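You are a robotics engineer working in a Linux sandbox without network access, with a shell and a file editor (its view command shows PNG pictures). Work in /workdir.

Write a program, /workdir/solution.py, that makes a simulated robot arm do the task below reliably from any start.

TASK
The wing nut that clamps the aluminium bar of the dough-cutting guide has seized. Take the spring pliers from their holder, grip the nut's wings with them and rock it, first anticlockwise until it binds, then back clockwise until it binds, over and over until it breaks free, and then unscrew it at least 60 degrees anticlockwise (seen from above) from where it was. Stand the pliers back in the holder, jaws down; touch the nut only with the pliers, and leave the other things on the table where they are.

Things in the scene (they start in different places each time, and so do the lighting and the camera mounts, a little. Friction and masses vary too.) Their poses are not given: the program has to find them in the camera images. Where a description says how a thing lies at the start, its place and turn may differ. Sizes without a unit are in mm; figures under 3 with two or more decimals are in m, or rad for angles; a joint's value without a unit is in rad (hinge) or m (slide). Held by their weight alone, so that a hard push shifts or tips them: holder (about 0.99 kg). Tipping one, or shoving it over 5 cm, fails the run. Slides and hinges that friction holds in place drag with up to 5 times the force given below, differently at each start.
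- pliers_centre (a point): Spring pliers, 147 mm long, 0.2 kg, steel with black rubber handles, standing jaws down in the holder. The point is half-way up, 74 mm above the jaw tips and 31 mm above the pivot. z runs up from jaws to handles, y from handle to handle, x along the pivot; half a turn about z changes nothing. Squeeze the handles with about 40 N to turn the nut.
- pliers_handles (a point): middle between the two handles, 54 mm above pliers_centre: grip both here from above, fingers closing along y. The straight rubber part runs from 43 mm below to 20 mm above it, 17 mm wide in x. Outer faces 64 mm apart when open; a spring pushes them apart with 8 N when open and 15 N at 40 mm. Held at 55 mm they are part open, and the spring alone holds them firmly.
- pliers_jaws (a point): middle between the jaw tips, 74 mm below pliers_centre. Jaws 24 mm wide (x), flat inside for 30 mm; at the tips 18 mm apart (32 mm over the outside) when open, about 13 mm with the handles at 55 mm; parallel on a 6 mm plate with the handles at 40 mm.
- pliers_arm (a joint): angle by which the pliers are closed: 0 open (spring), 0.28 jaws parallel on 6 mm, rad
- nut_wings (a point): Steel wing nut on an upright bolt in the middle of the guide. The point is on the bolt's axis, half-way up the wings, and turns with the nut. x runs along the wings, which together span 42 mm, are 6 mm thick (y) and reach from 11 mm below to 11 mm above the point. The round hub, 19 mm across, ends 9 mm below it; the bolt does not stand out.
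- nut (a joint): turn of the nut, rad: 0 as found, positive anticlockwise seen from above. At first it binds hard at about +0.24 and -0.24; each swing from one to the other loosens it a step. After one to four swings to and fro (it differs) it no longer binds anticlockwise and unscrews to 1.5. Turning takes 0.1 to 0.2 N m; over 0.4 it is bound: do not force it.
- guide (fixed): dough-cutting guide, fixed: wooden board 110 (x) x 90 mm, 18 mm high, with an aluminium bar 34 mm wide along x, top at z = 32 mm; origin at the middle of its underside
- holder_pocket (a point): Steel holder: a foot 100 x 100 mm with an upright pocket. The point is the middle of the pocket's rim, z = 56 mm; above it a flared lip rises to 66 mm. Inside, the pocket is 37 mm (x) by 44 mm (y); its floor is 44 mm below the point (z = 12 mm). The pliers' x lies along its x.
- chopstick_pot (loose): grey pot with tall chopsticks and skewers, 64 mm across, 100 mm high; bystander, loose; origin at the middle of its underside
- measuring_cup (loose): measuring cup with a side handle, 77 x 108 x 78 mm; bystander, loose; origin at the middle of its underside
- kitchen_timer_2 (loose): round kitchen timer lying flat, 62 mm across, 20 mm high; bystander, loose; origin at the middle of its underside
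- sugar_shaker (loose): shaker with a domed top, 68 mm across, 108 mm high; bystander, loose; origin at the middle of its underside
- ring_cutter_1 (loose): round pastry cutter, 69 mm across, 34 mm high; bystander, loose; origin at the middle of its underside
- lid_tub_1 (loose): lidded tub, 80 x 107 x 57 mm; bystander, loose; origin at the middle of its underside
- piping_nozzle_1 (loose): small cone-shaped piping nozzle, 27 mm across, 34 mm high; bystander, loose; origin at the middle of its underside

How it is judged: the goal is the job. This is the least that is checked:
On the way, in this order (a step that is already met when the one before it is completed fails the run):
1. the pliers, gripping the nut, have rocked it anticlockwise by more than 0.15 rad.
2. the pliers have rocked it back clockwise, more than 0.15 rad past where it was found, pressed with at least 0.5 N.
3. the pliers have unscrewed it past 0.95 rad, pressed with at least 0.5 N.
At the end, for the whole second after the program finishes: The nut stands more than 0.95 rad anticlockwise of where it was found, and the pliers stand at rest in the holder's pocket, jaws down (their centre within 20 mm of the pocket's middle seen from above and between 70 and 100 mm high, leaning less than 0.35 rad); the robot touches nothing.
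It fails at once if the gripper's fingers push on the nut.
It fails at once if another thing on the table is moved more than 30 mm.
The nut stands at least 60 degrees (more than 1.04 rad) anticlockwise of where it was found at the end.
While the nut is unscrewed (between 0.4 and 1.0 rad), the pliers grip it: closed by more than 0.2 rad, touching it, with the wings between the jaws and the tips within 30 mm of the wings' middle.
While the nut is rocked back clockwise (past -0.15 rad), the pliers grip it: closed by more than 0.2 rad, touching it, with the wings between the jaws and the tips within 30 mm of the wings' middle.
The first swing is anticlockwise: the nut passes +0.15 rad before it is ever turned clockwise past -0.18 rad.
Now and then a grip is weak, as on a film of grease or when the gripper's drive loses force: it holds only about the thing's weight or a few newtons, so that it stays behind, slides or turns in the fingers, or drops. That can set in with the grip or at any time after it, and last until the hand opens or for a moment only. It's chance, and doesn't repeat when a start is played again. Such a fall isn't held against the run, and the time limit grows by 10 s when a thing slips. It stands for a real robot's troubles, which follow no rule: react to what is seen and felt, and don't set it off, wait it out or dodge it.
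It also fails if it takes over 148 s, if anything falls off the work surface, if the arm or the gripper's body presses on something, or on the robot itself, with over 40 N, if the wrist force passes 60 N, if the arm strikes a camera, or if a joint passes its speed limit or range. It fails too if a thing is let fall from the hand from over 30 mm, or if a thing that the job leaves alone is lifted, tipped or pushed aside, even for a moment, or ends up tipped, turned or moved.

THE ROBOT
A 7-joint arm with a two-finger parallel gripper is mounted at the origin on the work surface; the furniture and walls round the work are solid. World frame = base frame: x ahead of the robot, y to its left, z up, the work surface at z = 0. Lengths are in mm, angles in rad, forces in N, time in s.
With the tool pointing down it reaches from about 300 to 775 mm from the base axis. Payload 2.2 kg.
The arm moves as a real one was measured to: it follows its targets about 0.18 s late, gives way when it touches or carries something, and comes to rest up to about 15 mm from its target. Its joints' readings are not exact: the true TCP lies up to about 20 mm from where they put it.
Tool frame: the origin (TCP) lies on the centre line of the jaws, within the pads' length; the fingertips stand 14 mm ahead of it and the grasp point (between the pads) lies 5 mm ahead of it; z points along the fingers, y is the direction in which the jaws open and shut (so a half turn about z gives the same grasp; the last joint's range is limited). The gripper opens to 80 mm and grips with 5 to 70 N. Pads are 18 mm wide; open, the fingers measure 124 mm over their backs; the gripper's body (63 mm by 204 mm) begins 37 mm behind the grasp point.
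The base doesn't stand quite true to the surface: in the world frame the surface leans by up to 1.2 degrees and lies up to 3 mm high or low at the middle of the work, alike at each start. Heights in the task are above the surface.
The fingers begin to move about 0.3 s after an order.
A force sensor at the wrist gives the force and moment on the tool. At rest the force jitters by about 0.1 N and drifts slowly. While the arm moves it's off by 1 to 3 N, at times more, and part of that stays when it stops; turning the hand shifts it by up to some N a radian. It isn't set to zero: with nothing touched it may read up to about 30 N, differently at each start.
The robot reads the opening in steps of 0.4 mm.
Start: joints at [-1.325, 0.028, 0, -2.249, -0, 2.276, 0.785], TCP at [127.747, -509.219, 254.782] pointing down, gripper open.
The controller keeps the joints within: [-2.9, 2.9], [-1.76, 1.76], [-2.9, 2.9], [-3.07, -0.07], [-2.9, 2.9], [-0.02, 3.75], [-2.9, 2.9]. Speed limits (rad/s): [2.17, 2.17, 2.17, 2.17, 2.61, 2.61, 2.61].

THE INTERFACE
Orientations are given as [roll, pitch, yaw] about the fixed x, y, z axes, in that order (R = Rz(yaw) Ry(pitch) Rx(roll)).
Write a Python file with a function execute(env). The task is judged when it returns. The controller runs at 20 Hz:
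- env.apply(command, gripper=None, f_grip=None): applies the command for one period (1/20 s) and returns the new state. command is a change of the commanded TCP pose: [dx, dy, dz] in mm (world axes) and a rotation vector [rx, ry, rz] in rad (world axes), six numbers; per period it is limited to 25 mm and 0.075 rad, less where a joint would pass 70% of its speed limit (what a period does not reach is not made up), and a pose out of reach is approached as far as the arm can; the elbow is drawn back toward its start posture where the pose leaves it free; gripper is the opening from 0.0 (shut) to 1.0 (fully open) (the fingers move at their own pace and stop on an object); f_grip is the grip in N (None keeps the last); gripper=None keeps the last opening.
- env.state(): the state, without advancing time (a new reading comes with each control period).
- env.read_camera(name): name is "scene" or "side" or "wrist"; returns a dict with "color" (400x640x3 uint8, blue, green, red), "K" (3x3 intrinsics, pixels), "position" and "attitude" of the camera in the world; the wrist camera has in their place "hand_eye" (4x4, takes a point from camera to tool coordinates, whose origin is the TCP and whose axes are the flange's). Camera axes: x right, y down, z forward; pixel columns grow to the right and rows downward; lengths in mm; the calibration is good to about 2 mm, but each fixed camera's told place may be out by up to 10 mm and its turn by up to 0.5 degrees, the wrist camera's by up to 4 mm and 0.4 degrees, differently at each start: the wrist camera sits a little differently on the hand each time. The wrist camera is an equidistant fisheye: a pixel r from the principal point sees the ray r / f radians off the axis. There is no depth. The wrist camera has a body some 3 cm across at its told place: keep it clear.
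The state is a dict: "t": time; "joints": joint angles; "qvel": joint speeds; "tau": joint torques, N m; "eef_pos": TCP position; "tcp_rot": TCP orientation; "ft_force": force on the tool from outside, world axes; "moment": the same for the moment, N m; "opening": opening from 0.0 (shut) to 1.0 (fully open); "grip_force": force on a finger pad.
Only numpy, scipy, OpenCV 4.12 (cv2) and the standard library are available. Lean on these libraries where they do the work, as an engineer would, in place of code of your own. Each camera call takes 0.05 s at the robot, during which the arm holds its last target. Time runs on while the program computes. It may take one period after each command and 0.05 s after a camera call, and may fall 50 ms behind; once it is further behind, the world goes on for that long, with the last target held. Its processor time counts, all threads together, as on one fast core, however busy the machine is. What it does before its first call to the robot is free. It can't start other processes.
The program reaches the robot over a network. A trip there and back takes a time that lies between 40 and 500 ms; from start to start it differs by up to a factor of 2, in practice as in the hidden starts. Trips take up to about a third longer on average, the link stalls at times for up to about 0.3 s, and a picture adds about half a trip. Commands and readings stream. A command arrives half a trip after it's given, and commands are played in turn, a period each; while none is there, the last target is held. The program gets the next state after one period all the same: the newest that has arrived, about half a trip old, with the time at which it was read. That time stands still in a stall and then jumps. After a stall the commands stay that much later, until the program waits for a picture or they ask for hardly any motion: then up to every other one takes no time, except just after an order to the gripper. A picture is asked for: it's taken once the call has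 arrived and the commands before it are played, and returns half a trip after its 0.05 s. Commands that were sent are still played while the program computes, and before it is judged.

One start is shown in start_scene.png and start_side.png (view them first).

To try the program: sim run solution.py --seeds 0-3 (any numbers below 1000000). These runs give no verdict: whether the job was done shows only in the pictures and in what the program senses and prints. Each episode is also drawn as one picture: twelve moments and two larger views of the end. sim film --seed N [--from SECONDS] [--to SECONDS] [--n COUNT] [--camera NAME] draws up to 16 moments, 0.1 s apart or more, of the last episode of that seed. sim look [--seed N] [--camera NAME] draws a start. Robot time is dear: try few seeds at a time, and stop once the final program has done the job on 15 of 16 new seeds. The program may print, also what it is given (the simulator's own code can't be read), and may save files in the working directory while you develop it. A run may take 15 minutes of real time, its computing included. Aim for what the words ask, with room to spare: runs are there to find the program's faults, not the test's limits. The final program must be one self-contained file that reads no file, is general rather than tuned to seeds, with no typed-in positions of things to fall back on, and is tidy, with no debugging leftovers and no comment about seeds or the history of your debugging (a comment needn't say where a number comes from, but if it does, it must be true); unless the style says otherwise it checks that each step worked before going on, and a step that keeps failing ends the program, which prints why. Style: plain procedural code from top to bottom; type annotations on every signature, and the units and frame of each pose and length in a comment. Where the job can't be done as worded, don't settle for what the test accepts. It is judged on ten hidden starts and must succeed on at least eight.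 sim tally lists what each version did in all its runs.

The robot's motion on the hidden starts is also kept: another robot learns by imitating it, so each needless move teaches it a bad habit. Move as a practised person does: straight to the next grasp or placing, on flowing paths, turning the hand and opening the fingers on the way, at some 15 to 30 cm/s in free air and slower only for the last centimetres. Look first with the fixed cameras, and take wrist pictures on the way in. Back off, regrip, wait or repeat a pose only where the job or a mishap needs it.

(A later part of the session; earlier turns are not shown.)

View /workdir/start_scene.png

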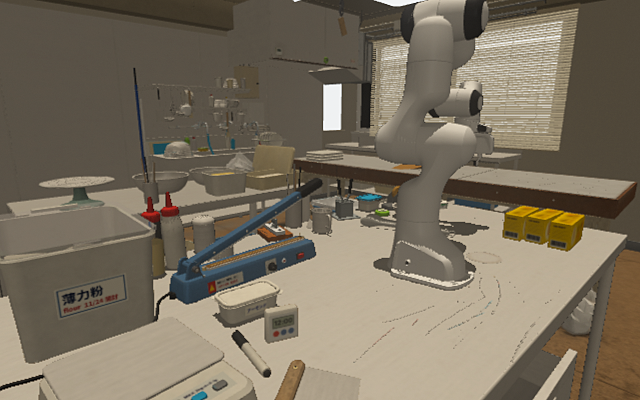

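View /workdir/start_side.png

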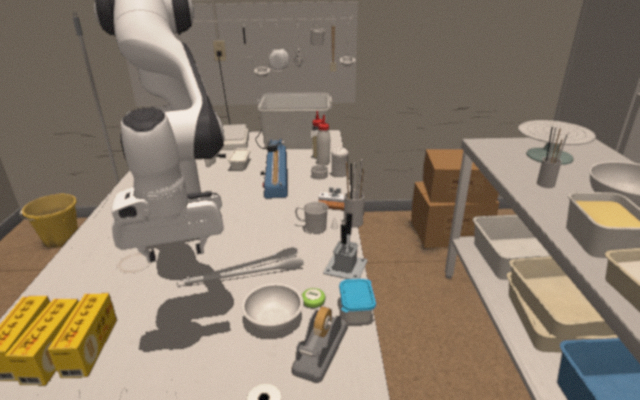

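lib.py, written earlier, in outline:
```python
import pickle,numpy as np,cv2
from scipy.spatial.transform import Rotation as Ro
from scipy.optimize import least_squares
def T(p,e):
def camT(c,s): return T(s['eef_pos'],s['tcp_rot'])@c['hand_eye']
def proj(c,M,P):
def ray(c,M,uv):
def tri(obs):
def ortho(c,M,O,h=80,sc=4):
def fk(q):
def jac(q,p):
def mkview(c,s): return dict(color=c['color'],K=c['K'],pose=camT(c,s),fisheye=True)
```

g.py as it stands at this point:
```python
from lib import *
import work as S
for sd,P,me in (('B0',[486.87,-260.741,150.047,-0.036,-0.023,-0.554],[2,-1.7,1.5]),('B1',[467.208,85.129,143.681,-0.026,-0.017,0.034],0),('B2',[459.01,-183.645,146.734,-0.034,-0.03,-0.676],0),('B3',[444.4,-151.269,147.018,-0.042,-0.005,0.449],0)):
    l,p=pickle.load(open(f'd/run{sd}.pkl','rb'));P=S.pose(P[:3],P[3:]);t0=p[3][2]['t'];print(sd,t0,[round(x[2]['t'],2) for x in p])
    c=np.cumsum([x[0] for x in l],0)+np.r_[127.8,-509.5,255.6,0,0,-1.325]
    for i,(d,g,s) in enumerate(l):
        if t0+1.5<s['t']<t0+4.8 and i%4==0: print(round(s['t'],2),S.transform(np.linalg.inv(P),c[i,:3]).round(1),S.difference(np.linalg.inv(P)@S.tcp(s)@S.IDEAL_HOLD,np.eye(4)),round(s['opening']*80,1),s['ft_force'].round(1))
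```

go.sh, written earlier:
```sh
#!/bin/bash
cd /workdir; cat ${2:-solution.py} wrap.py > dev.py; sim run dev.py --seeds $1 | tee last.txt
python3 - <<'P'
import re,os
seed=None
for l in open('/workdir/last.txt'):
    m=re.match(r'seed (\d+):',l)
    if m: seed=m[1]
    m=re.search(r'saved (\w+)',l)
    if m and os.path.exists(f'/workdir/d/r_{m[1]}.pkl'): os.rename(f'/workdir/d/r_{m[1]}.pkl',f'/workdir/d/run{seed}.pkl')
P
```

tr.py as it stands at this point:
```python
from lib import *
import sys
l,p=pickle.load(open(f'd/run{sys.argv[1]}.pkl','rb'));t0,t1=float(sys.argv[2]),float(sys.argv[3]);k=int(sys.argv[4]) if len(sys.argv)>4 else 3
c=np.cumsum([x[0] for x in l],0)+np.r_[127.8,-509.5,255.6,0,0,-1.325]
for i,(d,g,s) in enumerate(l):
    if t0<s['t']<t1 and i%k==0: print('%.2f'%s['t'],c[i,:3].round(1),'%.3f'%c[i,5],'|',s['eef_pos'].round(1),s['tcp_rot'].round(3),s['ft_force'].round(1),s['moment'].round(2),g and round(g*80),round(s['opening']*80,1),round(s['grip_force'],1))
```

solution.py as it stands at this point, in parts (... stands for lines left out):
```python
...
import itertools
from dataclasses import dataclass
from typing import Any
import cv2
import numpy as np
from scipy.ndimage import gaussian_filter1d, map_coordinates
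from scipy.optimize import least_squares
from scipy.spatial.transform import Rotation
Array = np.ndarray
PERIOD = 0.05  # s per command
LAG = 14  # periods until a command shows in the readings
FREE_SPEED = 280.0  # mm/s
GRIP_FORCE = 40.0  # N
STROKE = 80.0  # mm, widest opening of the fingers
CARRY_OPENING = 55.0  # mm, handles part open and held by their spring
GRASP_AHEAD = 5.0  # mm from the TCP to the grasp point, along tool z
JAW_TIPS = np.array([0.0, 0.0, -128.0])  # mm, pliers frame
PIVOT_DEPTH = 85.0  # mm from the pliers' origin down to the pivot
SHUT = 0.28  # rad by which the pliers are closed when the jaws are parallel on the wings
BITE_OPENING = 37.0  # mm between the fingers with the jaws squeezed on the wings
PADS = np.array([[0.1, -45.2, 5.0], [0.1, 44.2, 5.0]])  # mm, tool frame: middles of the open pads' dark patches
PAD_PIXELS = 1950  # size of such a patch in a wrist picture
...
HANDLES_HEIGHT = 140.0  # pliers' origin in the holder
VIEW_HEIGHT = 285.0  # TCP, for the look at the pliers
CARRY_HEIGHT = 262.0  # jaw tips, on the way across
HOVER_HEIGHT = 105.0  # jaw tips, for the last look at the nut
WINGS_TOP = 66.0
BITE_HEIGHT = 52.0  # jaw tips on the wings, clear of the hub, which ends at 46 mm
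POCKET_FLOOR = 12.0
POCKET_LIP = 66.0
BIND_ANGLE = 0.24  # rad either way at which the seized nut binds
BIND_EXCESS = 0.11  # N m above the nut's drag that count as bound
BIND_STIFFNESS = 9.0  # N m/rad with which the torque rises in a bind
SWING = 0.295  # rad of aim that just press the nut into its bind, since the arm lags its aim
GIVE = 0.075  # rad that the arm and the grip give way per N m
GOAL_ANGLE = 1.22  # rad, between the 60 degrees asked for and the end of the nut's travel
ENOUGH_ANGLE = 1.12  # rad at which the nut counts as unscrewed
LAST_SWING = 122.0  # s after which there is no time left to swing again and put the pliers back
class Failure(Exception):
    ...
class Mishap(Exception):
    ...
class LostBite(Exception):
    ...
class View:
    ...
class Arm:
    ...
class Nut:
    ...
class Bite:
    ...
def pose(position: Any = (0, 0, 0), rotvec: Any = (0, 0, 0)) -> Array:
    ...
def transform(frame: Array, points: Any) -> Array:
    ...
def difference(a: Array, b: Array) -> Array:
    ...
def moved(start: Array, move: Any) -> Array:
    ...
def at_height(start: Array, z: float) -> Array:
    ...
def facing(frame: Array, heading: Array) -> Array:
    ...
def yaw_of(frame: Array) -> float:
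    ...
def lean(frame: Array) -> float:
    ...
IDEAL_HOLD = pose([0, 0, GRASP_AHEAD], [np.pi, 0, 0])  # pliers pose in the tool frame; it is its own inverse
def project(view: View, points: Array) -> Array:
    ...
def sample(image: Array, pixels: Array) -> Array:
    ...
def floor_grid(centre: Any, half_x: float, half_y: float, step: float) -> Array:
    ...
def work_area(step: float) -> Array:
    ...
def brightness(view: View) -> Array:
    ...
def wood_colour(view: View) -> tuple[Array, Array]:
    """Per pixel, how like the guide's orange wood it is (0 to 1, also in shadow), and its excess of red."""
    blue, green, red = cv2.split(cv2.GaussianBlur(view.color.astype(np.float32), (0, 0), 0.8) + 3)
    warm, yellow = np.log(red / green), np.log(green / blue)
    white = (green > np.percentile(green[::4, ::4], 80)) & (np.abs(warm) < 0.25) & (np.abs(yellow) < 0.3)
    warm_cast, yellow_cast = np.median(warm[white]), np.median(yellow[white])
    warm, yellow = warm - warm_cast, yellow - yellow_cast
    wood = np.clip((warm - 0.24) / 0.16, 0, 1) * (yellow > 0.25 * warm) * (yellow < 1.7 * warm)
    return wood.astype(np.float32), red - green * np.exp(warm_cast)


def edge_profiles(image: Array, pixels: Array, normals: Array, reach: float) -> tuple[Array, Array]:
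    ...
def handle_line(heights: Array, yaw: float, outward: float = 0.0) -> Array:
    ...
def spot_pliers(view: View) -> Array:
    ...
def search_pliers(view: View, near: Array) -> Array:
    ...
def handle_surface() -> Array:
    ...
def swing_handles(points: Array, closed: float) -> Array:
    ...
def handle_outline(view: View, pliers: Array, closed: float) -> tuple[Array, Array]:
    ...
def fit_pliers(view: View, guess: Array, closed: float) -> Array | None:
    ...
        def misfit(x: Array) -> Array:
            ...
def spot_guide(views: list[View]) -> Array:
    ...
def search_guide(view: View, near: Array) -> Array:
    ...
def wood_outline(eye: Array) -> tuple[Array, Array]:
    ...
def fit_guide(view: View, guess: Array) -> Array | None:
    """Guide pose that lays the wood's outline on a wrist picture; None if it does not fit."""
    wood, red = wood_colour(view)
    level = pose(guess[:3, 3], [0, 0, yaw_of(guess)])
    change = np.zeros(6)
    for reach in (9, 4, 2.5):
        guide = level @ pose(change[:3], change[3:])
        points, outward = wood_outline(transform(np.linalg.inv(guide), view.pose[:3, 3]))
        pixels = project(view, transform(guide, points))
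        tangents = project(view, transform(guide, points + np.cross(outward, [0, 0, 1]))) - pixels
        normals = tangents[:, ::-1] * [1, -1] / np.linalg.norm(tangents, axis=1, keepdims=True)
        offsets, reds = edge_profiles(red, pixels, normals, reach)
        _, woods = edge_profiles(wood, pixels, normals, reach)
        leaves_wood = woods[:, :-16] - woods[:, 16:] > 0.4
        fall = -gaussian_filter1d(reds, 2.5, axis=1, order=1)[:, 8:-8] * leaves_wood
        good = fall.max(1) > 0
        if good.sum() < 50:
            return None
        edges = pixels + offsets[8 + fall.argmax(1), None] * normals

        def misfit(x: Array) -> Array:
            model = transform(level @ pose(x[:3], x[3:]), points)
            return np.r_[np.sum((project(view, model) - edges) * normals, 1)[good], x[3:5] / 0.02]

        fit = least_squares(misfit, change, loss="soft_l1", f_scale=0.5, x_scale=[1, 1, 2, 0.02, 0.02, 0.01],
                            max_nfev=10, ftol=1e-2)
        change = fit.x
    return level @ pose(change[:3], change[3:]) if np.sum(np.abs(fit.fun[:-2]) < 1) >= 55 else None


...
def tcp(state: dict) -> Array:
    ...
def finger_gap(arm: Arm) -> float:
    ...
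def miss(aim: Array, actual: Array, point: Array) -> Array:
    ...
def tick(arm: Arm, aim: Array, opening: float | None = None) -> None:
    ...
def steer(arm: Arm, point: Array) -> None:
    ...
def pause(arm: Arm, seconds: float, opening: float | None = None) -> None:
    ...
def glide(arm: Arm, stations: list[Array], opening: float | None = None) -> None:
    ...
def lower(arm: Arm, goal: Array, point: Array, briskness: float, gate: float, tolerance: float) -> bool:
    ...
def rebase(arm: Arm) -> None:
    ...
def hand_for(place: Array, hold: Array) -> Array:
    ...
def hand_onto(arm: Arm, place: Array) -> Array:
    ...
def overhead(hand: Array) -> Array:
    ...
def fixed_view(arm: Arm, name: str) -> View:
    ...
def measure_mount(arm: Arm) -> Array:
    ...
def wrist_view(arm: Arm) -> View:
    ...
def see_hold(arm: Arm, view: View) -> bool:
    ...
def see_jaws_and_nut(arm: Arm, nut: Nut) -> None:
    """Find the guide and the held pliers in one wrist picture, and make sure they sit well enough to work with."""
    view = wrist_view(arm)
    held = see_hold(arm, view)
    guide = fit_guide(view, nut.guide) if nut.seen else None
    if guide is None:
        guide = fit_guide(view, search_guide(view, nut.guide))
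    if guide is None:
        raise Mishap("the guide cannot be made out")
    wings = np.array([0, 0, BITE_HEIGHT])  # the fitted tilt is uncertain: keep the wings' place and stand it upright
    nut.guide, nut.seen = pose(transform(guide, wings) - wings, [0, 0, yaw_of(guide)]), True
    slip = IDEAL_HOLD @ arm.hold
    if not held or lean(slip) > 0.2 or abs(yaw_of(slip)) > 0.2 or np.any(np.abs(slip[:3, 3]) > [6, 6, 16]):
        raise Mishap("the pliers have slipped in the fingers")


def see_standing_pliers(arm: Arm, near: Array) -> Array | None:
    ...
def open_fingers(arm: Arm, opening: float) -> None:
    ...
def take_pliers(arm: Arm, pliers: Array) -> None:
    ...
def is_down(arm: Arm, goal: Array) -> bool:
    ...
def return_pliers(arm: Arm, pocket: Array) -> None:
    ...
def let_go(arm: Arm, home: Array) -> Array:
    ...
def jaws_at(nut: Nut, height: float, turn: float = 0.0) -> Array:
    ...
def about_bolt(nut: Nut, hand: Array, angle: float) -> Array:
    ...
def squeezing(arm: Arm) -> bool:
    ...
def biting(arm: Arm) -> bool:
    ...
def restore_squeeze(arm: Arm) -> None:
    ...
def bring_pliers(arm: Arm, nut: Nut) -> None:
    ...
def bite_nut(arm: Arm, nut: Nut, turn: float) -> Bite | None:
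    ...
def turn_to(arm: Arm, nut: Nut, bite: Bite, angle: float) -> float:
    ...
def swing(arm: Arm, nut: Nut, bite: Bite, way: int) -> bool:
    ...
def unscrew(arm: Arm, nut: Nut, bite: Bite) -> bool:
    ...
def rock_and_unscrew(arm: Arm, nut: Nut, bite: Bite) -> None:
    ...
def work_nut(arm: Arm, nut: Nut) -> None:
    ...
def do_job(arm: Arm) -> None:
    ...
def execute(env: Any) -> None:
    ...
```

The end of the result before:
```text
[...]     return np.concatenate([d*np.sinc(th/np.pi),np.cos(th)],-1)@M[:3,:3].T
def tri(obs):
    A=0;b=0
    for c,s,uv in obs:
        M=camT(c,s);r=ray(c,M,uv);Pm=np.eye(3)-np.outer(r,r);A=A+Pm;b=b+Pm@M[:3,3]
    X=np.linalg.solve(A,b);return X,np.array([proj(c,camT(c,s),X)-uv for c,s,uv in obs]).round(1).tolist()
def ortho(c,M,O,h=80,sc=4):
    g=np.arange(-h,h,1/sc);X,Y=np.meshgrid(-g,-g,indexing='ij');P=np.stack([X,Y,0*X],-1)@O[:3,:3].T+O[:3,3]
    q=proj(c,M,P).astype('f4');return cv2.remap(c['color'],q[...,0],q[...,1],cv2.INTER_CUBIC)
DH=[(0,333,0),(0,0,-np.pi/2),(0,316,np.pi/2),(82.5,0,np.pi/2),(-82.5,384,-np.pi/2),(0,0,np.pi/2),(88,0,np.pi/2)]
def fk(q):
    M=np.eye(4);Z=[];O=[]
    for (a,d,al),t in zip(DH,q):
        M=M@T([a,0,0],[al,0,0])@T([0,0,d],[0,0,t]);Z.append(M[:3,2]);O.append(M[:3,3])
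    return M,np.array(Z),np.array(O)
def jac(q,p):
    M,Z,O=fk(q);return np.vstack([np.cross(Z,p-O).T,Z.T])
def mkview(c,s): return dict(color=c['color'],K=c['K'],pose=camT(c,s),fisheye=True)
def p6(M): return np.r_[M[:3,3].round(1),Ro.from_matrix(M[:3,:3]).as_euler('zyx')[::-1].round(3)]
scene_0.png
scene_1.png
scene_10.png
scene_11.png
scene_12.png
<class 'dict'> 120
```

```bash
cd /workdir && sed 's/raise Mishap("the guide cannot be made out")/raise Failure("guide")/' work.py > t.py && ./go.sh 106 t.py && cat > g.py <<'E'
from lib import *
import work as W,sys
l,p=pickle.load(open(f'd/run{sys.argv[1]}.pkl','rb'))
def fv(c): return W.View(c['color'],c['K'],W.pose(c['position'],Ro.from_euler('xyz',c['attitude']).as_rotvec()),False)
rough=W.spot_guide([fv(p[0][1]),fv(p[1][1])])
n,c,s=p[4];v=W.View(c['color'],c['K'],camT(c,s),True)
g=W.search_guide(v,rough);f=W.fit_guide(v,g);print(p6(rough),p6(g),f is not None and p6(f))
im=c['color'].copy();wood,red=W.wood_colour(v)
for q in W.project(v,W.transform(g,W.wood_outline(W.transform(np.linalg.inv(g),v.pose[:3,3]))[0])): cv2.circle(im,tuple(q.astype(int)),0,(0,255,0),-1)
o=np.vstack([im,cv2.cvtColor((wood*255).astype('u1'),8)]);cv2.imwrite('m.png',cv2.resize(o,None,fx=1.6,fy=1.6))
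E
python3 g.py 106
```

View /workdir/m.png

```text
seed 106: ran (15.82 s, 0.33 s of it while the program computed)
  peaks (forces smoothed over 0.04 s; joint_speed as a share of its limit): {'wrist_N': 5.99, 'joint_speed': 0.28}
  printed:
    rough [492.  70. 140.   0.   0.   0.] [ 480. -210.] [-1.3 -0.7  1. ] 0.0
    pliers 7.1 [505.627 111.027 141.821  -0.03   -0.028  -0.008]
    hold 14.1 [ 0.424  0.493 -3.475  0.023 -0.013 -0.001]
    stopped: guide
    saved 49556
seed 106 drawn, picture: /workdir/pics/film_43_106.png
1 run
[ 480.    -210.       0.      -0.       0.      -0.412] [ 507.5 -185.     0.    -0.     0.     0. ] False
```

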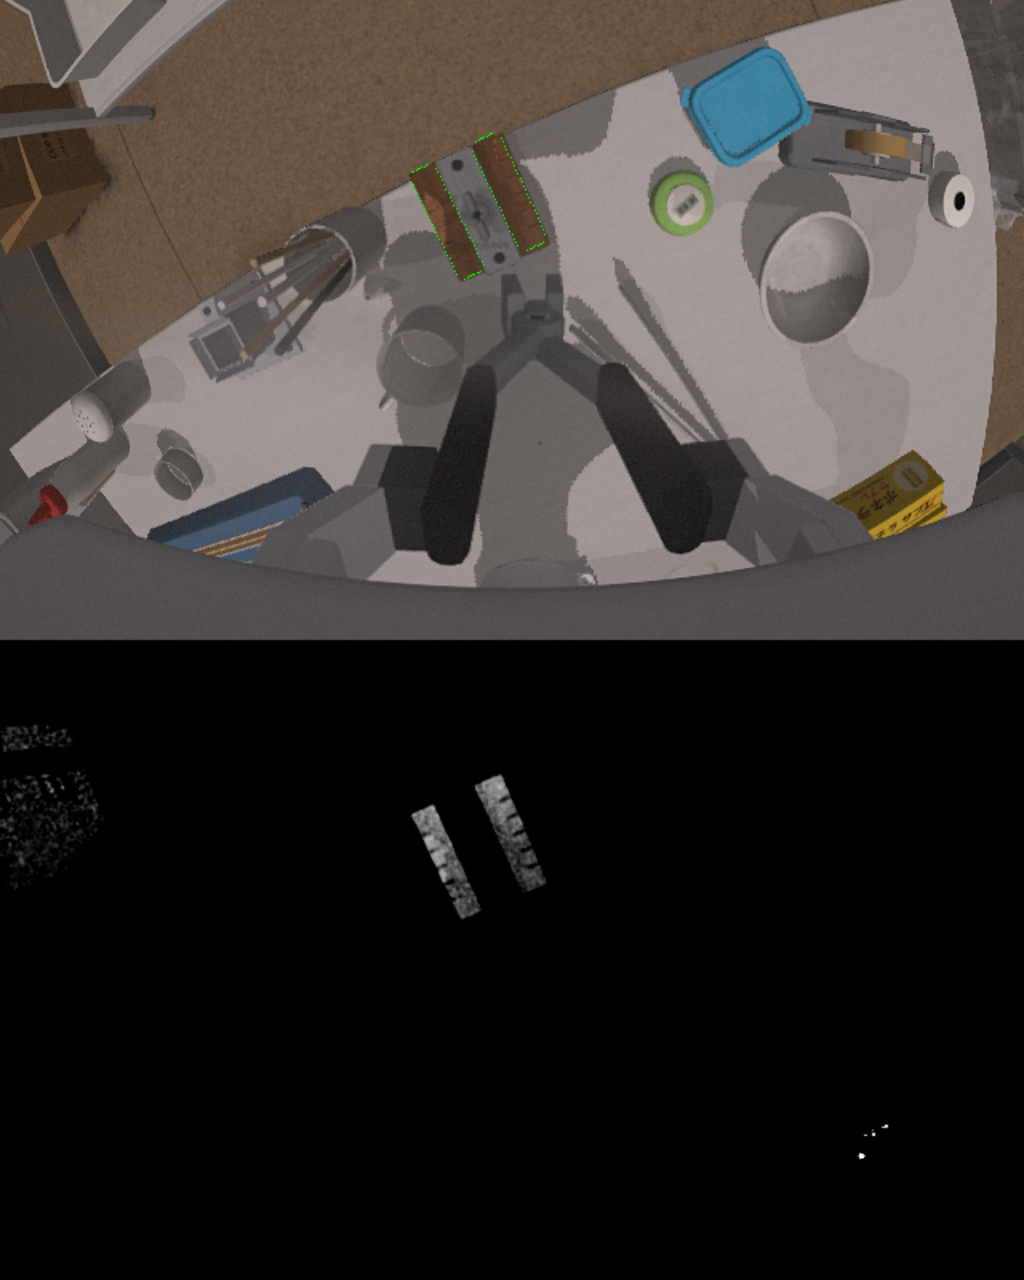

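```bash
cd /workdir && cp work.py work_v2.py && python3 - <<'E'
s=open('work.py').read()
def rep(a,b):
    global s
    assert s.count(a)==1,a
    s=s.replace(a,b)
rep("woods[:, :-16] - woods[:, 16:] > 0.4","woods[:, :-16] - woods[:, 16:] > 0.4 * np.median(woods.max(1))")
rep("wood = np.clip((warm - 0.24) / 0.16, 0, 1)","wood = np.clip((warm - 0.2) / 0.2, 0, 1)")
open('work.py','w').write(s)
E
cat > g2.py <<'E'
from lib import *
import work as W,work_v2 as V,glob,re
def fv(c): return W.View(c['color'],c['K'],W.pose(c['position'],Ro.from_euler('xyz',c['attitude']).as_rotvec()),False)
def warm(v):
    b,g,r=cv2.split(cv2.GaussianBlur(v.color.astype('f4'),(0,0),.8)+3);w,y=np.log(r/g),np.log(g/b)
    wh=(g>np.percentile(g,80))&(abs(w)<.25)&(abs(y)<.3);return w-np.median(w[wh]),g[wh].mean()
for f in sorted(glob.glob('d/run*.pkl')):
    l,p=pickle.load(open(f,'rb'))
    if len(p)<5: continue
    rough=W.spot_guide([fv(p[0][1]),fv(p[1][1])]);r0=V.spot_guide([fv(p[0][1]),fv(p[1][1])])
    for k in (4,5):
        if k>=len(p): continue
        n,c,s=p[k];v=W.View(c['color'],c['K'],camT(c,s),True)
        a=W.fit_guide(v,W.search_guide(v,rough));b=V.fit_guide(v,V.search_guide(v,rough))
        if a is None: print(f,k,'FAIL');continue
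        w,lv=warm(v);P=np.array([[x,y,18] for x in range(-45,46,5) for y in(-36,-30,-26,26,30,36)])
        ww=W.sample(w,W.project(v,W.transform(a,P)))
        out=[]
        for gain,sat in((.6,1),(1,.85),(1,1.3)):
            im=c['color'].astype('f4');m=im.mean(2,keepdims=True);im=(m+(im-m)*sat)*gain+np.random.randn(*im.shape)*1.5
            v2=W.View(np.clip(im,0,255).astype('u1'),c['K'],v.pose,True);d=W.fit_guide(v2,W.search_guide(v2,rough))
            out.append(None if d is None else round(float(np.linalg.norm((W.transform(d,[0,0,52])-W.transform(a,[0,0,52]))[:2])),1))
        print(f,k,(rough-r0)[:2,3],'lvl %d warm'%lv,np.percentile(ww,[10,50]).round(2),b is not None and (W.transform(a,[0,0,52])-W.transform(b,[0,0,52])).round(1),out)
E
python3 g2.py
```

```text
d/run0.pkl 4 [0. 0.] lvl 134 warm [0.37 0.39] [ 0.  0. -0.] [0.2, 0.1, 0.1]
d/run0.pkl 5 [0. 0.] lvl 144 warm [0.36 0.38] [0.1 0.1 0.1] [0.5, 0.1, 0.2]
d/run1.pkl 4 [0. 0.] lvl 140 warm [0.34 0.35] [-0.1  0.1  0.1] [0.1, 0.1, 0.0]
d/run1.pkl 5 [0. 0.] lvl 150 warm [0.27 0.34] [-0.2 -0.   0.5] [0.1, 0.1, 0.1]
d/run106.pkl 4 [0. 0.] lvl 153 warm [0.27 0.3 ] False [0.2, 0.2, 0.1]
d/run15.pkl 4 FAIL
d/run15.pkl 5 [0. 0.] lvl 154 warm [0.32 0.38] [ 0. -0. -0.] [0.1, 0.1, 0.1]
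d/run2.pkl 4 [0. 0.] lvl 145 warm [0.35 0.37] [ 0.  -0.   0.1] [0.1, 0.1, 0.0]
d/run2.pkl 5 [0. 0.] lvl 147 warm [0.33 0.36] [-0.  0. -0.] [0.4, 0.3, 0.1]
d/run22.pkl 4 [-6.  0.] lvl 146 warm [0.42 0.44] [0. 0. 0.] [0.3, 0.1, 0.1]
d/run22.pkl 5 [-6.  0.] lvl 157 warm [0.41 0.42] [ 0. -0.  0.] [0.1, 0.0, 0.1]
d/run28.pkl 4 [ 0. -6.] lvl 156 warm [0.37 0.38] [0. 0. 0.] [0.1, 0.1, 0.1]
d/run28.pkl 5 [ 0. -6.] lvl 157 warm [0.37 0.38] [-0.1  0.2  0.3] [0.2, 0.7, 0.3]
d/run3.pkl 4 [0. 0.] lvl 159 warm [0.32 0.35] [-0.1 -0.   0.8] [0.2, 0.0, 0.2]
d/run3.pkl 5 [0. 0.] lvl 169 warm [0.32 0.35] [ 0.2 -0.   0.2] [0.3, 0.2, 0.2]
d/run35.pkl 4 [0. 0.] lvl 141 warm [0.37 0.39] [0.  0.1 0.1] [0.1, 0.0, 0.2]
d/run35.pkl 5 [0. 0.] lvl 156 warm [0.36 0.38] [-0.1  0.   0.1] [0.3, 0.3, 0.1]
d/run4.pkl 4 [0. 0.] lvl 158 warm [0.38 0.4 ] [-0.  0.  0.] [0.0, 0.0, 0.0]
d/run4.pkl 5 [0. 0.] lvl 164 warm [0.36 0.38] [-0.2  0.   0.1] [0.3, 0.1, 0.1]
d/run47.pkl 4 [0. 0.] lvl 168 warm [0.38 0.39] [0. 0. 0.] [0.1, 0.0, 0.0]
d/run47.pkl 5 [0. 0.] lvl 179 warm [0.37 0.39] [-0.  0. -0.] [0.1, 0.1, 0.1]
d/run5.pkl 4 [0. 0.] lvl 179 warm [0.41 0.43] [0. 0. 0.] [0.2, 0.2, 0.1]
d/run5.pkl 5 [0. 0.] lvl 197 warm [0.41 0.42] [0. 0. 0.] [0.2, 0.3, 0.0]
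d/run6.pkl 4 [ 0. -6.] lvl 139 warm [0.35 0.35] [0. 0. 0.] [0.2, 0.1, 0.0]
d/run6.pkl 5 [ 0. -6.] lvl 151 warm [0.34 0.36] [ 0.  -0.1  0. ] [0.2, 0.2, 0.0]
d/runB0.pkl 4 [0. 0.] lvl 134 warm [0.37 0.39] [0. 0. 0.] [0.0, 0.0, 0.0]
d/runB0.pkl 5 [0. 0.] lvl 144 warm [0.36 0.38] [0. 0. 0.] [0.1, 0.3, 0.1]
d/runB1.pkl 4 [0. 0.] lvl 140 warm [0.33 0.35] [-0.1  0.1  0.2] [0.1, 0.1, 0.1]
d/runB1.pkl 5 [0. 0.] lvl 151 warm [0.27 0.33] [0.2 0.1 0.6] [0.2, 0.2, 0.0]
d/runB2.pkl 4 [0. 0.] lvl 145 warm [0.35 0.37] [0. 0. 0.] [0.1, 0.1, 0.1]
d/runB2.pkl 5 [0. 0.] lvl 146 warm [0.33 0.36] [-0.   0.1  0.1] [0.1, 0.2, 0.1]
d/runB3.pkl 4 [0. 0.] lvl 159 warm [0.32 0.35] [-0.   0.1  0.3] [0.1, 0.1, 0.1]
d/runB3.pkl 5 [0. 0.] lvl 168 warm [0.32 0.35] [ 0.1 -0.   0.3] [0.4, 0.1, 0.2]
d/runC0.pkl 4 [0. 0.] lvl 134 warm [0.37 0.39] [0. 0. 0.] [0.1, 0.1, 0.0]
d/runC0.pkl 5 [0. 0.] lvl 144 warm [0.36 0.38] [-0.1 -0.   0.1] [0.1, 0.1, 0.2]
d/runC2.pkl 4 [0. 0.] lvl 145 warm [0.36 0.37] [0. 0. 0.] [0.1, 0.0, 0.1]
d/runC2.pkl 5 [0. 0.] lvl 146 warm [0.33 0.36] [-0.1  0.1  0.1] [0.1, 0.1, 0.1]
d/runD0.pkl 4 [0. 0.] lvl 134 warm [0.37 0.39] [-0. -0.  0.] [0.1, 0.0, 0.0]
d/runD0.pkl 5 [0. 0.] lvl 144 warm [0.36 0.38] [-0.1  0.   0.1] [0.0, 0.3, 0.4]
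d/runD2.pkl 4 [0. 0.] lvl 145 warm [0.35 0.37] [0. 0. 0.] [0.1, 0.1, 0.0]
d/runD2.pkl 5 [0. 0.] lvl 146 warm [0.33 0.36] [-0.   0.1  0.1] [0.2, 0.3, 0.1]
d/runE0.pkl 4 [0. 0.] lvl 134 warm [0.37 0.39] [ 0.  0. -0.] [0.1, 0.0, 0.0]
d/runE0.pkl 5 [0. 0.] lvl 144 warm [0.36 0.38] [0.1 0.1 0.1] [0.1, 0.2, 0.2]
d/runE1.pkl 4 [0. 0.] lvl 140 warm [0.34 0.35] [-0.1  0.1  0.1] [0.2, 0.1, 0.1]
d/runE1.pkl 5 [0. 0.] lvl 150 warm [0.27 0.34] [-0.2 -0.   0.5] [0.2, 0.2, 0.1]
d/runE2.pkl 4 [0. 0.] lvl 145 warm [0.35 0.37] [ 0.  -0.   0.1] [0.0, 0.1, 0.1]
d/runE2.pkl 5 [0. 0.] lvl 147 warm [0.33 0.36] [-0.  0. -0.] [0.7, 0.0, 0.1]
d/runE3.pkl 4 [0. 0.] lvl 159 warm [0.32 0.35] [0.  0.1 0.2] [0.0, 0.1, 0.1]
d/runE3.pkl 5 [0. 0.] lvl 168 warm [0.32 0.35] [ 0.1 -0.   0.2] [0.2, 0.0, 0.3]
d/runE4.pkl 4 [0. 0.] lvl 158 warm [0.38 0.4 ] [-0.  0.  0.] [0.1, 0.0, 0.1]
d/runE4.pkl 5 [0. 0.] lvl 164 warm [0.36 0.38] [-0.2  0.   0.1] [0.1, 0.1, 0.1]
d/runE5.pkl 4 [0. 0.] lvl 179 warm [0.41 0.43] [0. 0. 0.] [0.1, 0.1, 0.0]
d/runE5.pkl 5 [0. 0.] lvl 197 warm [0.41 0.42] [-0. -0.  0.] [0.1, 0.2, 0.2]
```

```bash
cd /workdir && cat > g3.py <<'E'
from lib import *
import work as W,work_v2 as V,glob,re
def fv(c,sat=1,gain=1):
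    im=c['color'].astype('f4');m=im.mean(2,keepdims=True);im=np.clip((m+(im-m)*sat)*gain,0,255).astype('u1')
    return W.View(im,c['K'],W.pose(c['position'],Ro.from_euler('xyz',c['attitude']).as_rotvec()),False)
def go(M,p,*a):
    try: return M.spot_guide([fv(p[0][1],*a),fv(p[1][1],*a)])[:2,3]
    except Exception: return np.full(2,np.nan)
for f in sorted(glob.glob('d/run[0-9]*.pkl')):
    l,p=pickle.load(open(f,'rb'));r=go(W,p)
    print(f,r,[[np.linalg.norm(go(M,p,*a)-r).round() for a in((.7,1),(.85,1),(1.3,1),(1.5,1),(1,.6))] for M in (W,V)])
E
python3 g3.py | sed 's/np.float64//g'
```

```text
d/run0.pkl [450. 180.] [[(6.0), (6.0), (0.0), (6.0), (0.0)], [(25.0), (6.0), (0.0), (6.0), (0.0)]]
d/run1.pkl [ 468. -300.] [[(6.0), (0.0), (12.0), (12.0), (0.0)], [(6.0), (0.0), (12.0), (12.0), (0.0)]]
d/run106.pkl [ 480. -210.] [[(6.0), (0.0), (0.0), (6.0), (0.0)], [(98.0), (6.0), (0.0), (6.0), (0.0)]]
d/run15.pkl [444. 162.] [[(13.0), (6.0), (12.0), (12.0), (0.0)], [(46.0), (6.0), (12.0), (12.0), (0.0)]]
d/run2.pkl [450.  90.] [[(8.0), (8.0), (25.0), (19.0), (0.0)], [(17.0), (8.0), (18.0), (18.0), (0.0)]]
d/run22.pkl [ 456. -132.] [[(6.0), (0.0), (0.0), (6.0), (0.0)], [(nan), (6.0), (0.0), (6.0), (6.0)]]
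d/run28.pkl [420. 138.] [[(6.0), (6.0), (65.0), (128.0), (0.0)], [(6.0), (6.0), (57.0), (124.0), (6.0)]]
d/run3.pkl [438. 204.] [[(24.0), (6.0), (25.0), (25.0), (0.0)], [(48.0), (12.0), (25.0), (31.0), (0.0)]]
d/run35.pkl [ 468. -150.] [[(0.0), (0.0), (0.0), (6.0), (0.0)], [(6.0), (0.0), (0.0), (6.0), (0.0)]]
d/run4.pkl [474. 192.] [[(6.0), (0.0), (0.0), (0.0), (0.0)], [(17.0), (6.0), (0.0), (0.0), (0.0)]]
d/run47.pkl [480.  78.] [[(0.0), (0.0), (0.0), (0.0), (0.0)], [(8.0), (0.0), (0.0), (0.0), (0.0)]]
d/run5.pkl [432. 234.] [[(6.0), (6.0), (6.0), (6.0), (0.0)], [(6.0), (6.0), (6.0), (6.0), (0.0)]]
d/run6.pkl [498.  78.] [[(13.0), (6.0), (8.0), (13.0), (6.0)], [(25.0), (8.0), (8.0), (13.0), (6.0)]]
```

```bash
cd /workdir && grep -v '# DBG' work.py > solution.py; awk 'length>120{print FILENAME": "FNR}' solution.py; sim run solution.py --seeds 106 | grep -v drawn; sim run solution.py --seeds 200-203
```

```text
seed 106: ran (54.23 s, 0.38 s of it while the program computed)
  peaks (forces smoothed over 0.04 s; joint_speed as a share of its limit): {'wrist_N': 6.01, 'joint_speed': 0.46}
  printed:
    done: the nut is unscrewed by 1.22 rad and the pliers stand in the holder
1 run
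seed 200: ran (79.54 s, 0.62 s of it while the program computed)
  peaks (forces smoothed over 0.04 s; joint_speed as a share of its limit): {'wrist_N': 5.59, 'joint_speed': 0.45}
  printed:
    done: the nut is unscrewed by 1.21 rad and the pliers stand in the holder
seed 201: ran (73.11 s, 0.42 s of it while the program computed)
  peaks (forces smoothed over 0.04 s; joint_speed as a share of its limit): {'wrist_N': 5.27, 'joint_speed': 0.46}
  printed:
    done: the nut is unscrewed by 1.22 rad and the pliers stand in the holder
seed 202: ran (68.31 s, 0.49 s of it while the program computed)
  peaks (forces smoothed over 0.04 s; joint_speed as a share of its limit): {'wrist_N': 6.08, 'joint_speed': 0.46}
  printed:
    done: the nut is unscrewed by 1.22 rad and the pliers stand in the holder
seed 203: ran (76.82 s, 0.43 s of it while the program computed)
  peaks (forces smoothed over 0.04 s; joint_speed as a share of its limit): {'wrist_N': 5.44, 'joint_speed': 0.45}
  printed:
    done: the nut is unscrewed by 1.22 rad and the pliers stand in the holder
seed 200 drawn, picture: /workdir/pics/film_48_200.png
seed 201 drawn, picture: /workdir/pics/film_48_201.png
seed 202 drawn, picture: /workdir/pics/film_48_202.png
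seed 203 drawn, picture: /workdir/pics/film_48_203.png
4 run
```

```bash
cd /workdir && sim run solution.py --seeds 204-207; sim run solution.py --seeds 208-211
```

```text
seed 204: ran (63.77 s, 0.42 s of it while the program computed)
  peaks (forces smoothed over 0.04 s; joint_speed as a share of its limit): {'wrist_N': 6.52, 'joint_speed': 0.45}
  printed:
    done: the nut is unscrewed by 1.22 rad and the pliers stand in the holder
seed 205: ran (79.95 s, 0.51 s of it while the program computed)
  peaks (forces smoothed over 0.04 s; joint_speed as a share of its limit): {'wrist_N': 5.5, 'joint_speed': 0.45}
  printed:
    done: the nut is unscrewed by 1.22 rad and the pliers stand in the holder
seed 206: ran (71.55 s, 0.42 s of it while the program computed)
  peaks (forces smoothed over 0.04 s; joint_speed as a share of its limit): {'wrist_N': 6.23, 'joint_speed': 0.45}
  printed:
    done: the nut is unscrewed by 1.25 rad and the pliers stand in the holder
seed 207: ran (64.74 s, 0.56 s of it while the program computed)
  peaks (forces smoothed over 0.04 s; joint_speed as a share of its limit): {'wrist_N': 5.01, 'joint_speed': 0.44}
  printed:
    done: the nut is unscrewed by 1.22 rad and the pliers stand in the holder
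seed 204 drawn, picture: /workdir/pics/film_52_204.png
seed 205 drawn, picture: /workdir/pics/film_52_205.png
seed 206 drawn, picture: /workdir/pics/film_52_206.png
seed 207 drawn, picture: /workdir/pics/film_52_207.png
4 run
seed 208: ran (56.94 s, 0.48 s of it while the program computed)
  peaks (forces smoothed over 0.04 s; joint_speed as a share of its limit): {'wrist_N': 7.08, 'joint_speed': 0.45}
  printed:
    done: the nut is unscrewed by 1.22 rad and the pliers stand in the holder
seed 209: ran (74.48 s, 0.46 s of it while the program computed)
  peaks (forces smoothed over 0.04 s; joint_speed as a share of its limit): {'wrist_N': 6.82, 'joint_speed': 0.45}
  printed:
    done: the nut is unscrewed by 1.22 rad and the pliers stand in the holder
seed 210: ran (70.61 s, 0.51 s of it while the program computed)
  peaks (forces smoothed over 0.04 s; joint_speed as a share of its limit): {'wrist_N': 6.02, 'joint_speed': 0.47}
  printed:
    done: the nut is unscrewed by 1.22 rad and the pliers stand in the holder
seed 211: ran (64.01 s, 0.43 s of it while the program computed)
  peaks (forces smoothed over 0.04 s; joint_speed as a share of its limit): {'wrist_N': 5.22, 'joint_speed': 0.46}
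  printed:
    done: the nut is unscrewed by 1.22 rad and the pliers stand in the holder
seed 208 drawn, picture: /workdir/pics/film_56_208.png
seed 209 drawn, picture: /workdir/pics/film_56_209.png
seed 210 drawn, picture: /workdir/pics/film_56_210.png
seed 211 drawn, picture: /workdir/pics/film_56_211.png
4 run
```

```bash
cd /workdir && sim run solution.py --seeds 212-215; for s in $(seq 200 215); do sim look --seed $s --camera side; done | tail -3
```

```text
seed 212: ran (51.63 s, 0.42 s of it while the program computed)
  peaks (forces smoothed over 0.04 s; joint_speed as a share of its limit): {'wrist_N': 6.52, 'joint_speed': 0.44}
  printed:
    done: the nut is unscrewed by 1.22 rad and the pliers stand in the holder
seed 213: ran (59.13 s, 0.44 s of it while the program computed)
  peaks (forces smoothed over 0.04 s; joint_speed as a share of its limit): {'wrist_N': 7.01, 'joint_speed': 0.43}
  printed:
    done: the nut is unscrewed by 1.21 rad and the pliers stand in the holder
seed 214: ran (65.23 s, 0.37 s of it while the program computed)
  peaks (forces smoothed over 0.04 s; joint_speed as a share of its limit): {'wrist_N': 6.65, 'joint_speed': 0.46}
  printed:
    done: the nut is unscrewed by 1.22 rad and the pliers stand in the holder
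seed 215: ran (49.82 s, 0.33 s of it while the program computed)
  peaks (forces smoothed over 0.04 s; joint_speed as a share of its limit): {'wrist_N': 5.41, 'joint_speed': 0.45}
  printed:
    done: the nut is unscrewed by 1.22 rad and the pliers stand in the holder
seed 212 drawn, picture: /workdir/pics/film_60_212.png
seed 213 drawn, picture: /workdir/pics/film_60_213.png
seed 214 drawn, picture: /workdir/pics/film_60_214.png
seed 215 drawn, picture: /workdir/pics/film_60_215.png
4 run
picture: /workdir/pics/look_223.png
picture: /workdir/pics/look_224.png
picture: /workdir/pics/look_225.png
```

```bash
cd /workdir && python3 - <<'E'
import cv2,glob,numpy as np
T=[]
for i,s in enumerate(range(200,216)):
    a=cv2.imread(f'pics/look_{210+i}.png');f=cv2.imread(glob.glob(f'pics/film_*_{s}.png')[0])[675:,600:]
    if i==0: print(a.shape,f.shape)
    k=f.shape[0]/a.shape[0];a=cv2.resize(a,None,fx=k,fy=k,interpolation=cv2.INTER_AREA);o=(a.shape[1]-600)//2;a=a[:,o:o+600]
    c=lambda m:cv2.resize(m[150:370,230:380],None,fx=1.6,fy=1.6,interpolation=cv2.INTER_CUBIC)
    t=np.hstack([c(a),c(f),np.zeros((352,6,3),'u1')]);cv2.putText(t,str(s),(3,15),0,.5,(0,255,255));T.append(t)
cv2.imwrite('m.png',np.vstack([np.hstack(T[r*4:r*4+4]) for r in range(4)]))
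E
sim tally | tail -8
```

View /workdir/m.png

```text
(400, 640, 3) (450, 600, 3)
version 12, dev.py: 1 runs, on seeds 22; peak wrist force 6 N, highest fall 7 mm, largest shift of a thing to be left alone 0 mm
version 13, dev.py: 1 runs, on seeds 47; peak wrist force 13 N, highest fall 584 mm, largest shift of a thing to be left alone 0 mm
version 14, dev.py: 1 runs, on seeds 15; peak wrist force 8 N, highest fall 1 mm, largest shift of a thing to be left alone 0 mm
version 15, dev.py: 1 runs, on seeds 22; peak wrist force 12 N, highest fall 1 mm, largest shift of a thing to be left alone 0 mm
version 16, dev.py: 1 runs, on seeds 47; peak wrist force 10 N, highest fall 1 mm, largest shift of a thing to be left alone 0 mm
version 17, solution.py: 8 runs, on seeds 100-107; peak wrist force 7 N, highest fall 2 mm, largest shift of a thing to be left alone 0 mm
version 18, dev.py: 1 runs, on seeds 106; peak wrist force 6 N, highest fall 0 mm, largest shift of a thing to be left alone 0 mm
version 19, solution.py as it stands: 17 runs, on seeds 106,200-215; peak wrist force 7 N, highest fall 2 mm, largest shift of a thing to be left alone 0 mm
```

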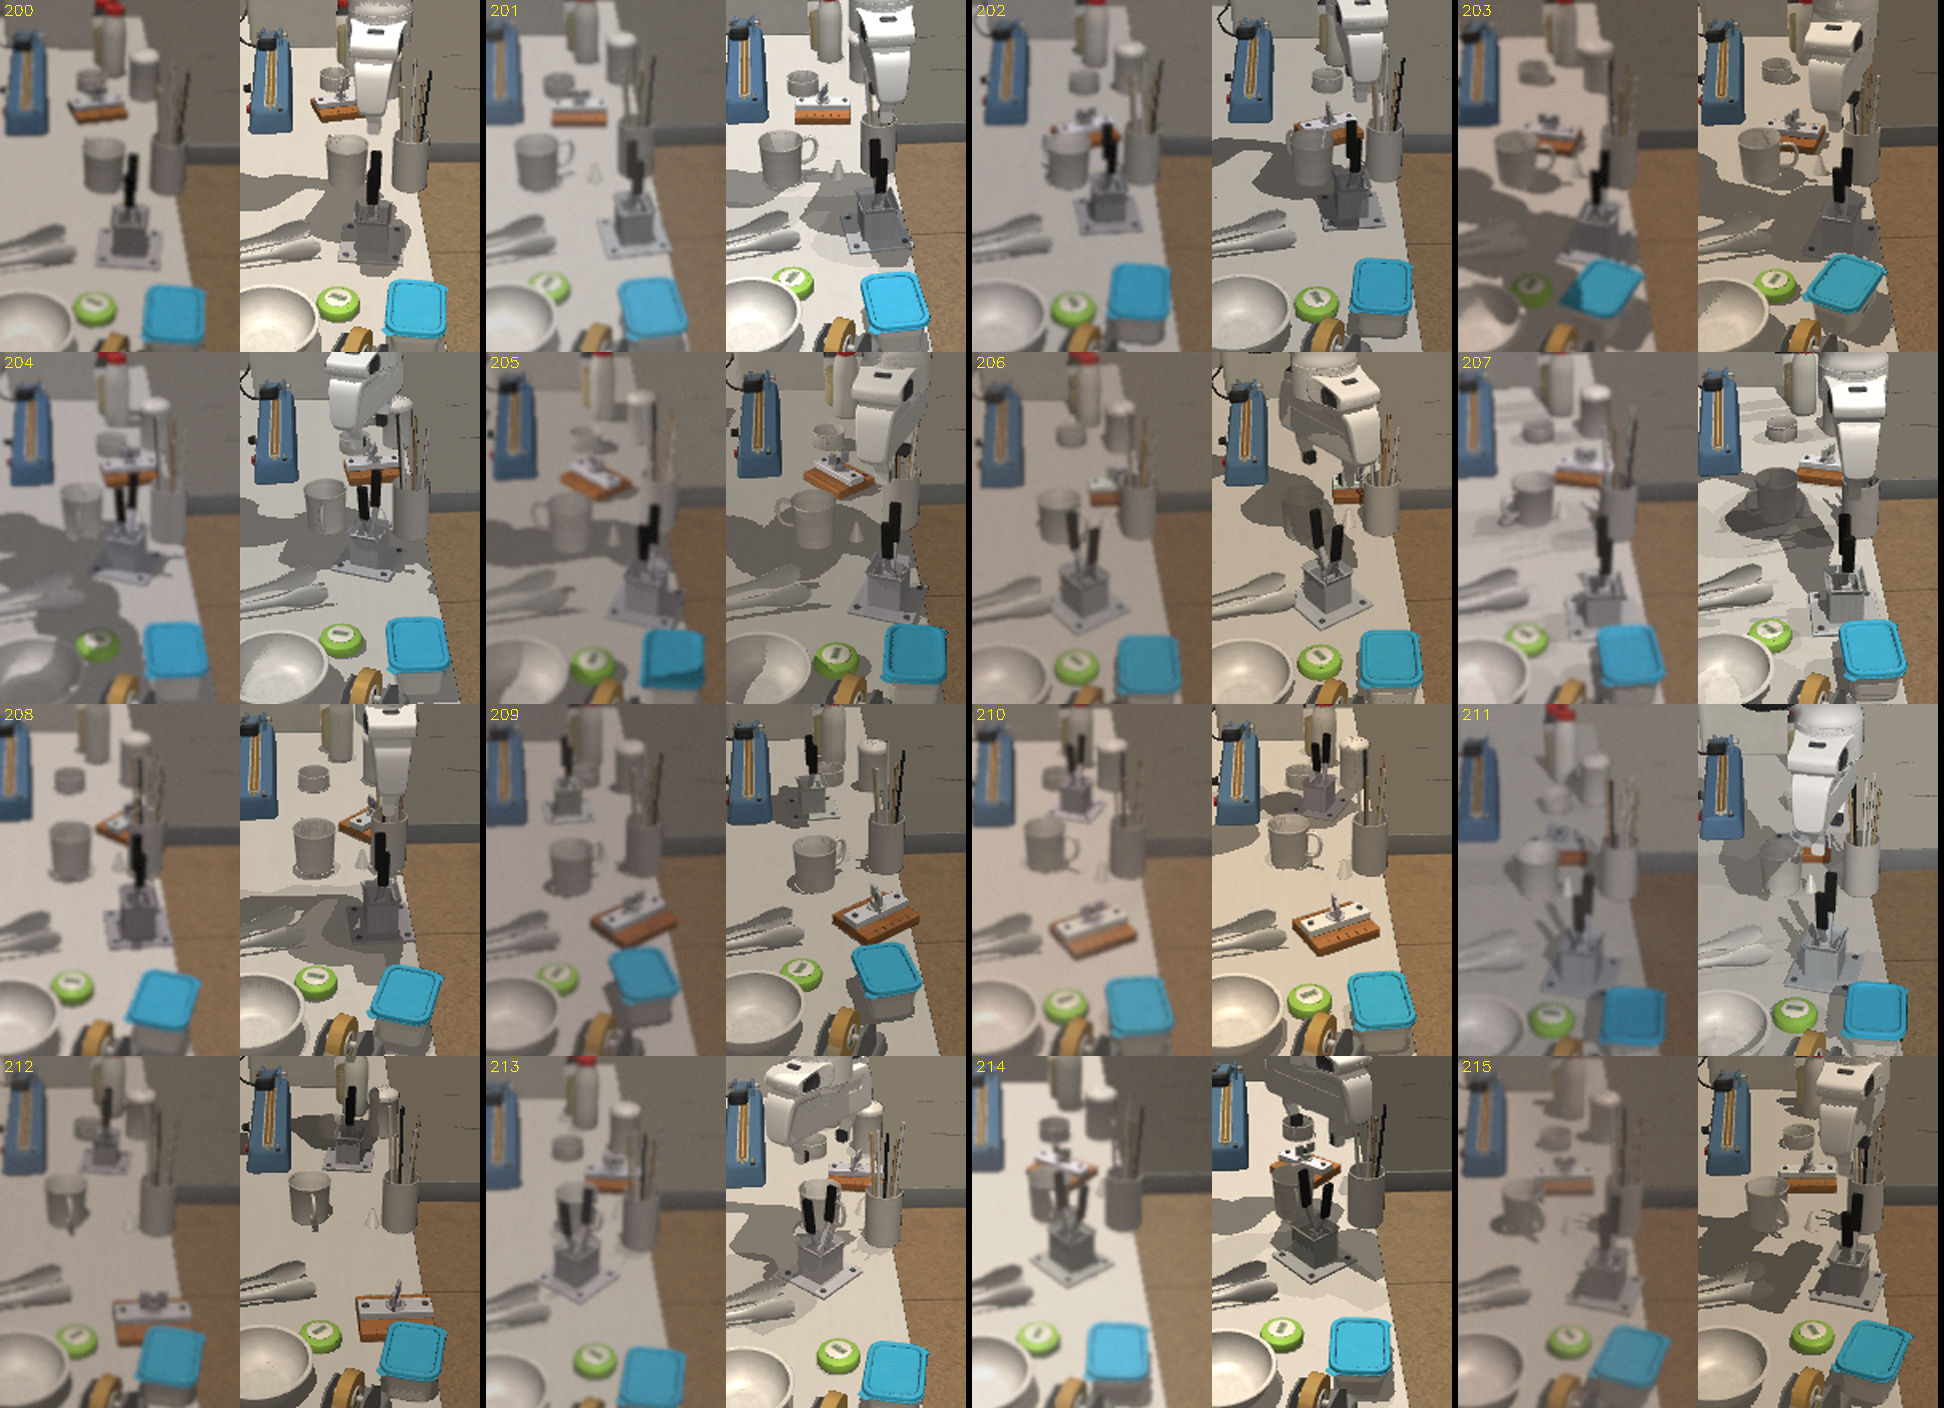

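```bash
cd /workdir && sim tally; grep -n -i -E 'dbg|seed|open\(|LOG' solution.py | grep -v np.log; wc -l solution.py
```

```text
versions 1-7: 13 runs
version 8, dev.py: 2 runs, on seeds 0,2; peak wrist force 6 N, highest fall 0 mm, largest shift of a thing to be left alone 0 mm
version 9, dev.py: 6 runs, on seeds 0-5; peak wrist force 7 N, highest fall 2 mm, largest shift of a thing to be left alone 0 mm
version 10, dev.py: 2 runs, on seeds 3,5; peak wrist force 7 N, highest fall 1 mm, largest shift of a thing to be left alone 0 mm
version 11, dev.py: 6 runs, on seeds 6,15,22,28,35,47; peak wrist force 7 N, highest fall 2 mm, largest shift of a thing to be left alone 0 mm
version 12, dev.py: 1 runs, on seeds 22; peak wrist force 6 N, highest fall 7 mm, largest shift of a thing to be left alone 0 mm
version 13, dev.py: 1 runs, on seeds 47; peak wrist force 13 N, highest fall 584 mm, largest shift of a thing to be left alone 0 mm
version 14, dev.py: 1 runs, on seeds 15; peak wrist force 8 N, highest fall 1 mm, largest shift of a thing to be left alone 0 mm
version 15, dev.py: 1 runs, on seeds 22; peak wrist force 12 N, highest fall 1 mm, largest shift of a thing to be left alone 0 mm
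version 16, dev.py: 1 runs, on seeds 47; peak wrist force 10 N, highest fall 1 mm, largest shift of a thing to be left alone 0 mm
version 17, solution.py: 8 runs, on seeds 100-107; peak wrist force 7 N, highest fall 2 mm, largest shift of a thing to be left alone 0 mm
version 18, dev.py: 1 runs, on seeds 106; peak wrist force 6 N, highest fall 0 mm, largest shift of a thing to be left alone 0 mm
version 19, solution.py as it stands: 17 runs, on seeds 106,200-215; peak wrist force 7 N, highest fall 2 mm, largest shift of a thing to be left alone 0 mm
223:    strokes = cv2.morphologyEx(level, cv2.MORPH_BLACKHAT, np.ones((1, 15)))
525:        _, _, stats, centres = cv2.connectedComponentsWithStats(cv2.morphologyEx(dark, cv2.MORPH_OPEN, np.ones((7, 7))))
837 solution.py
```

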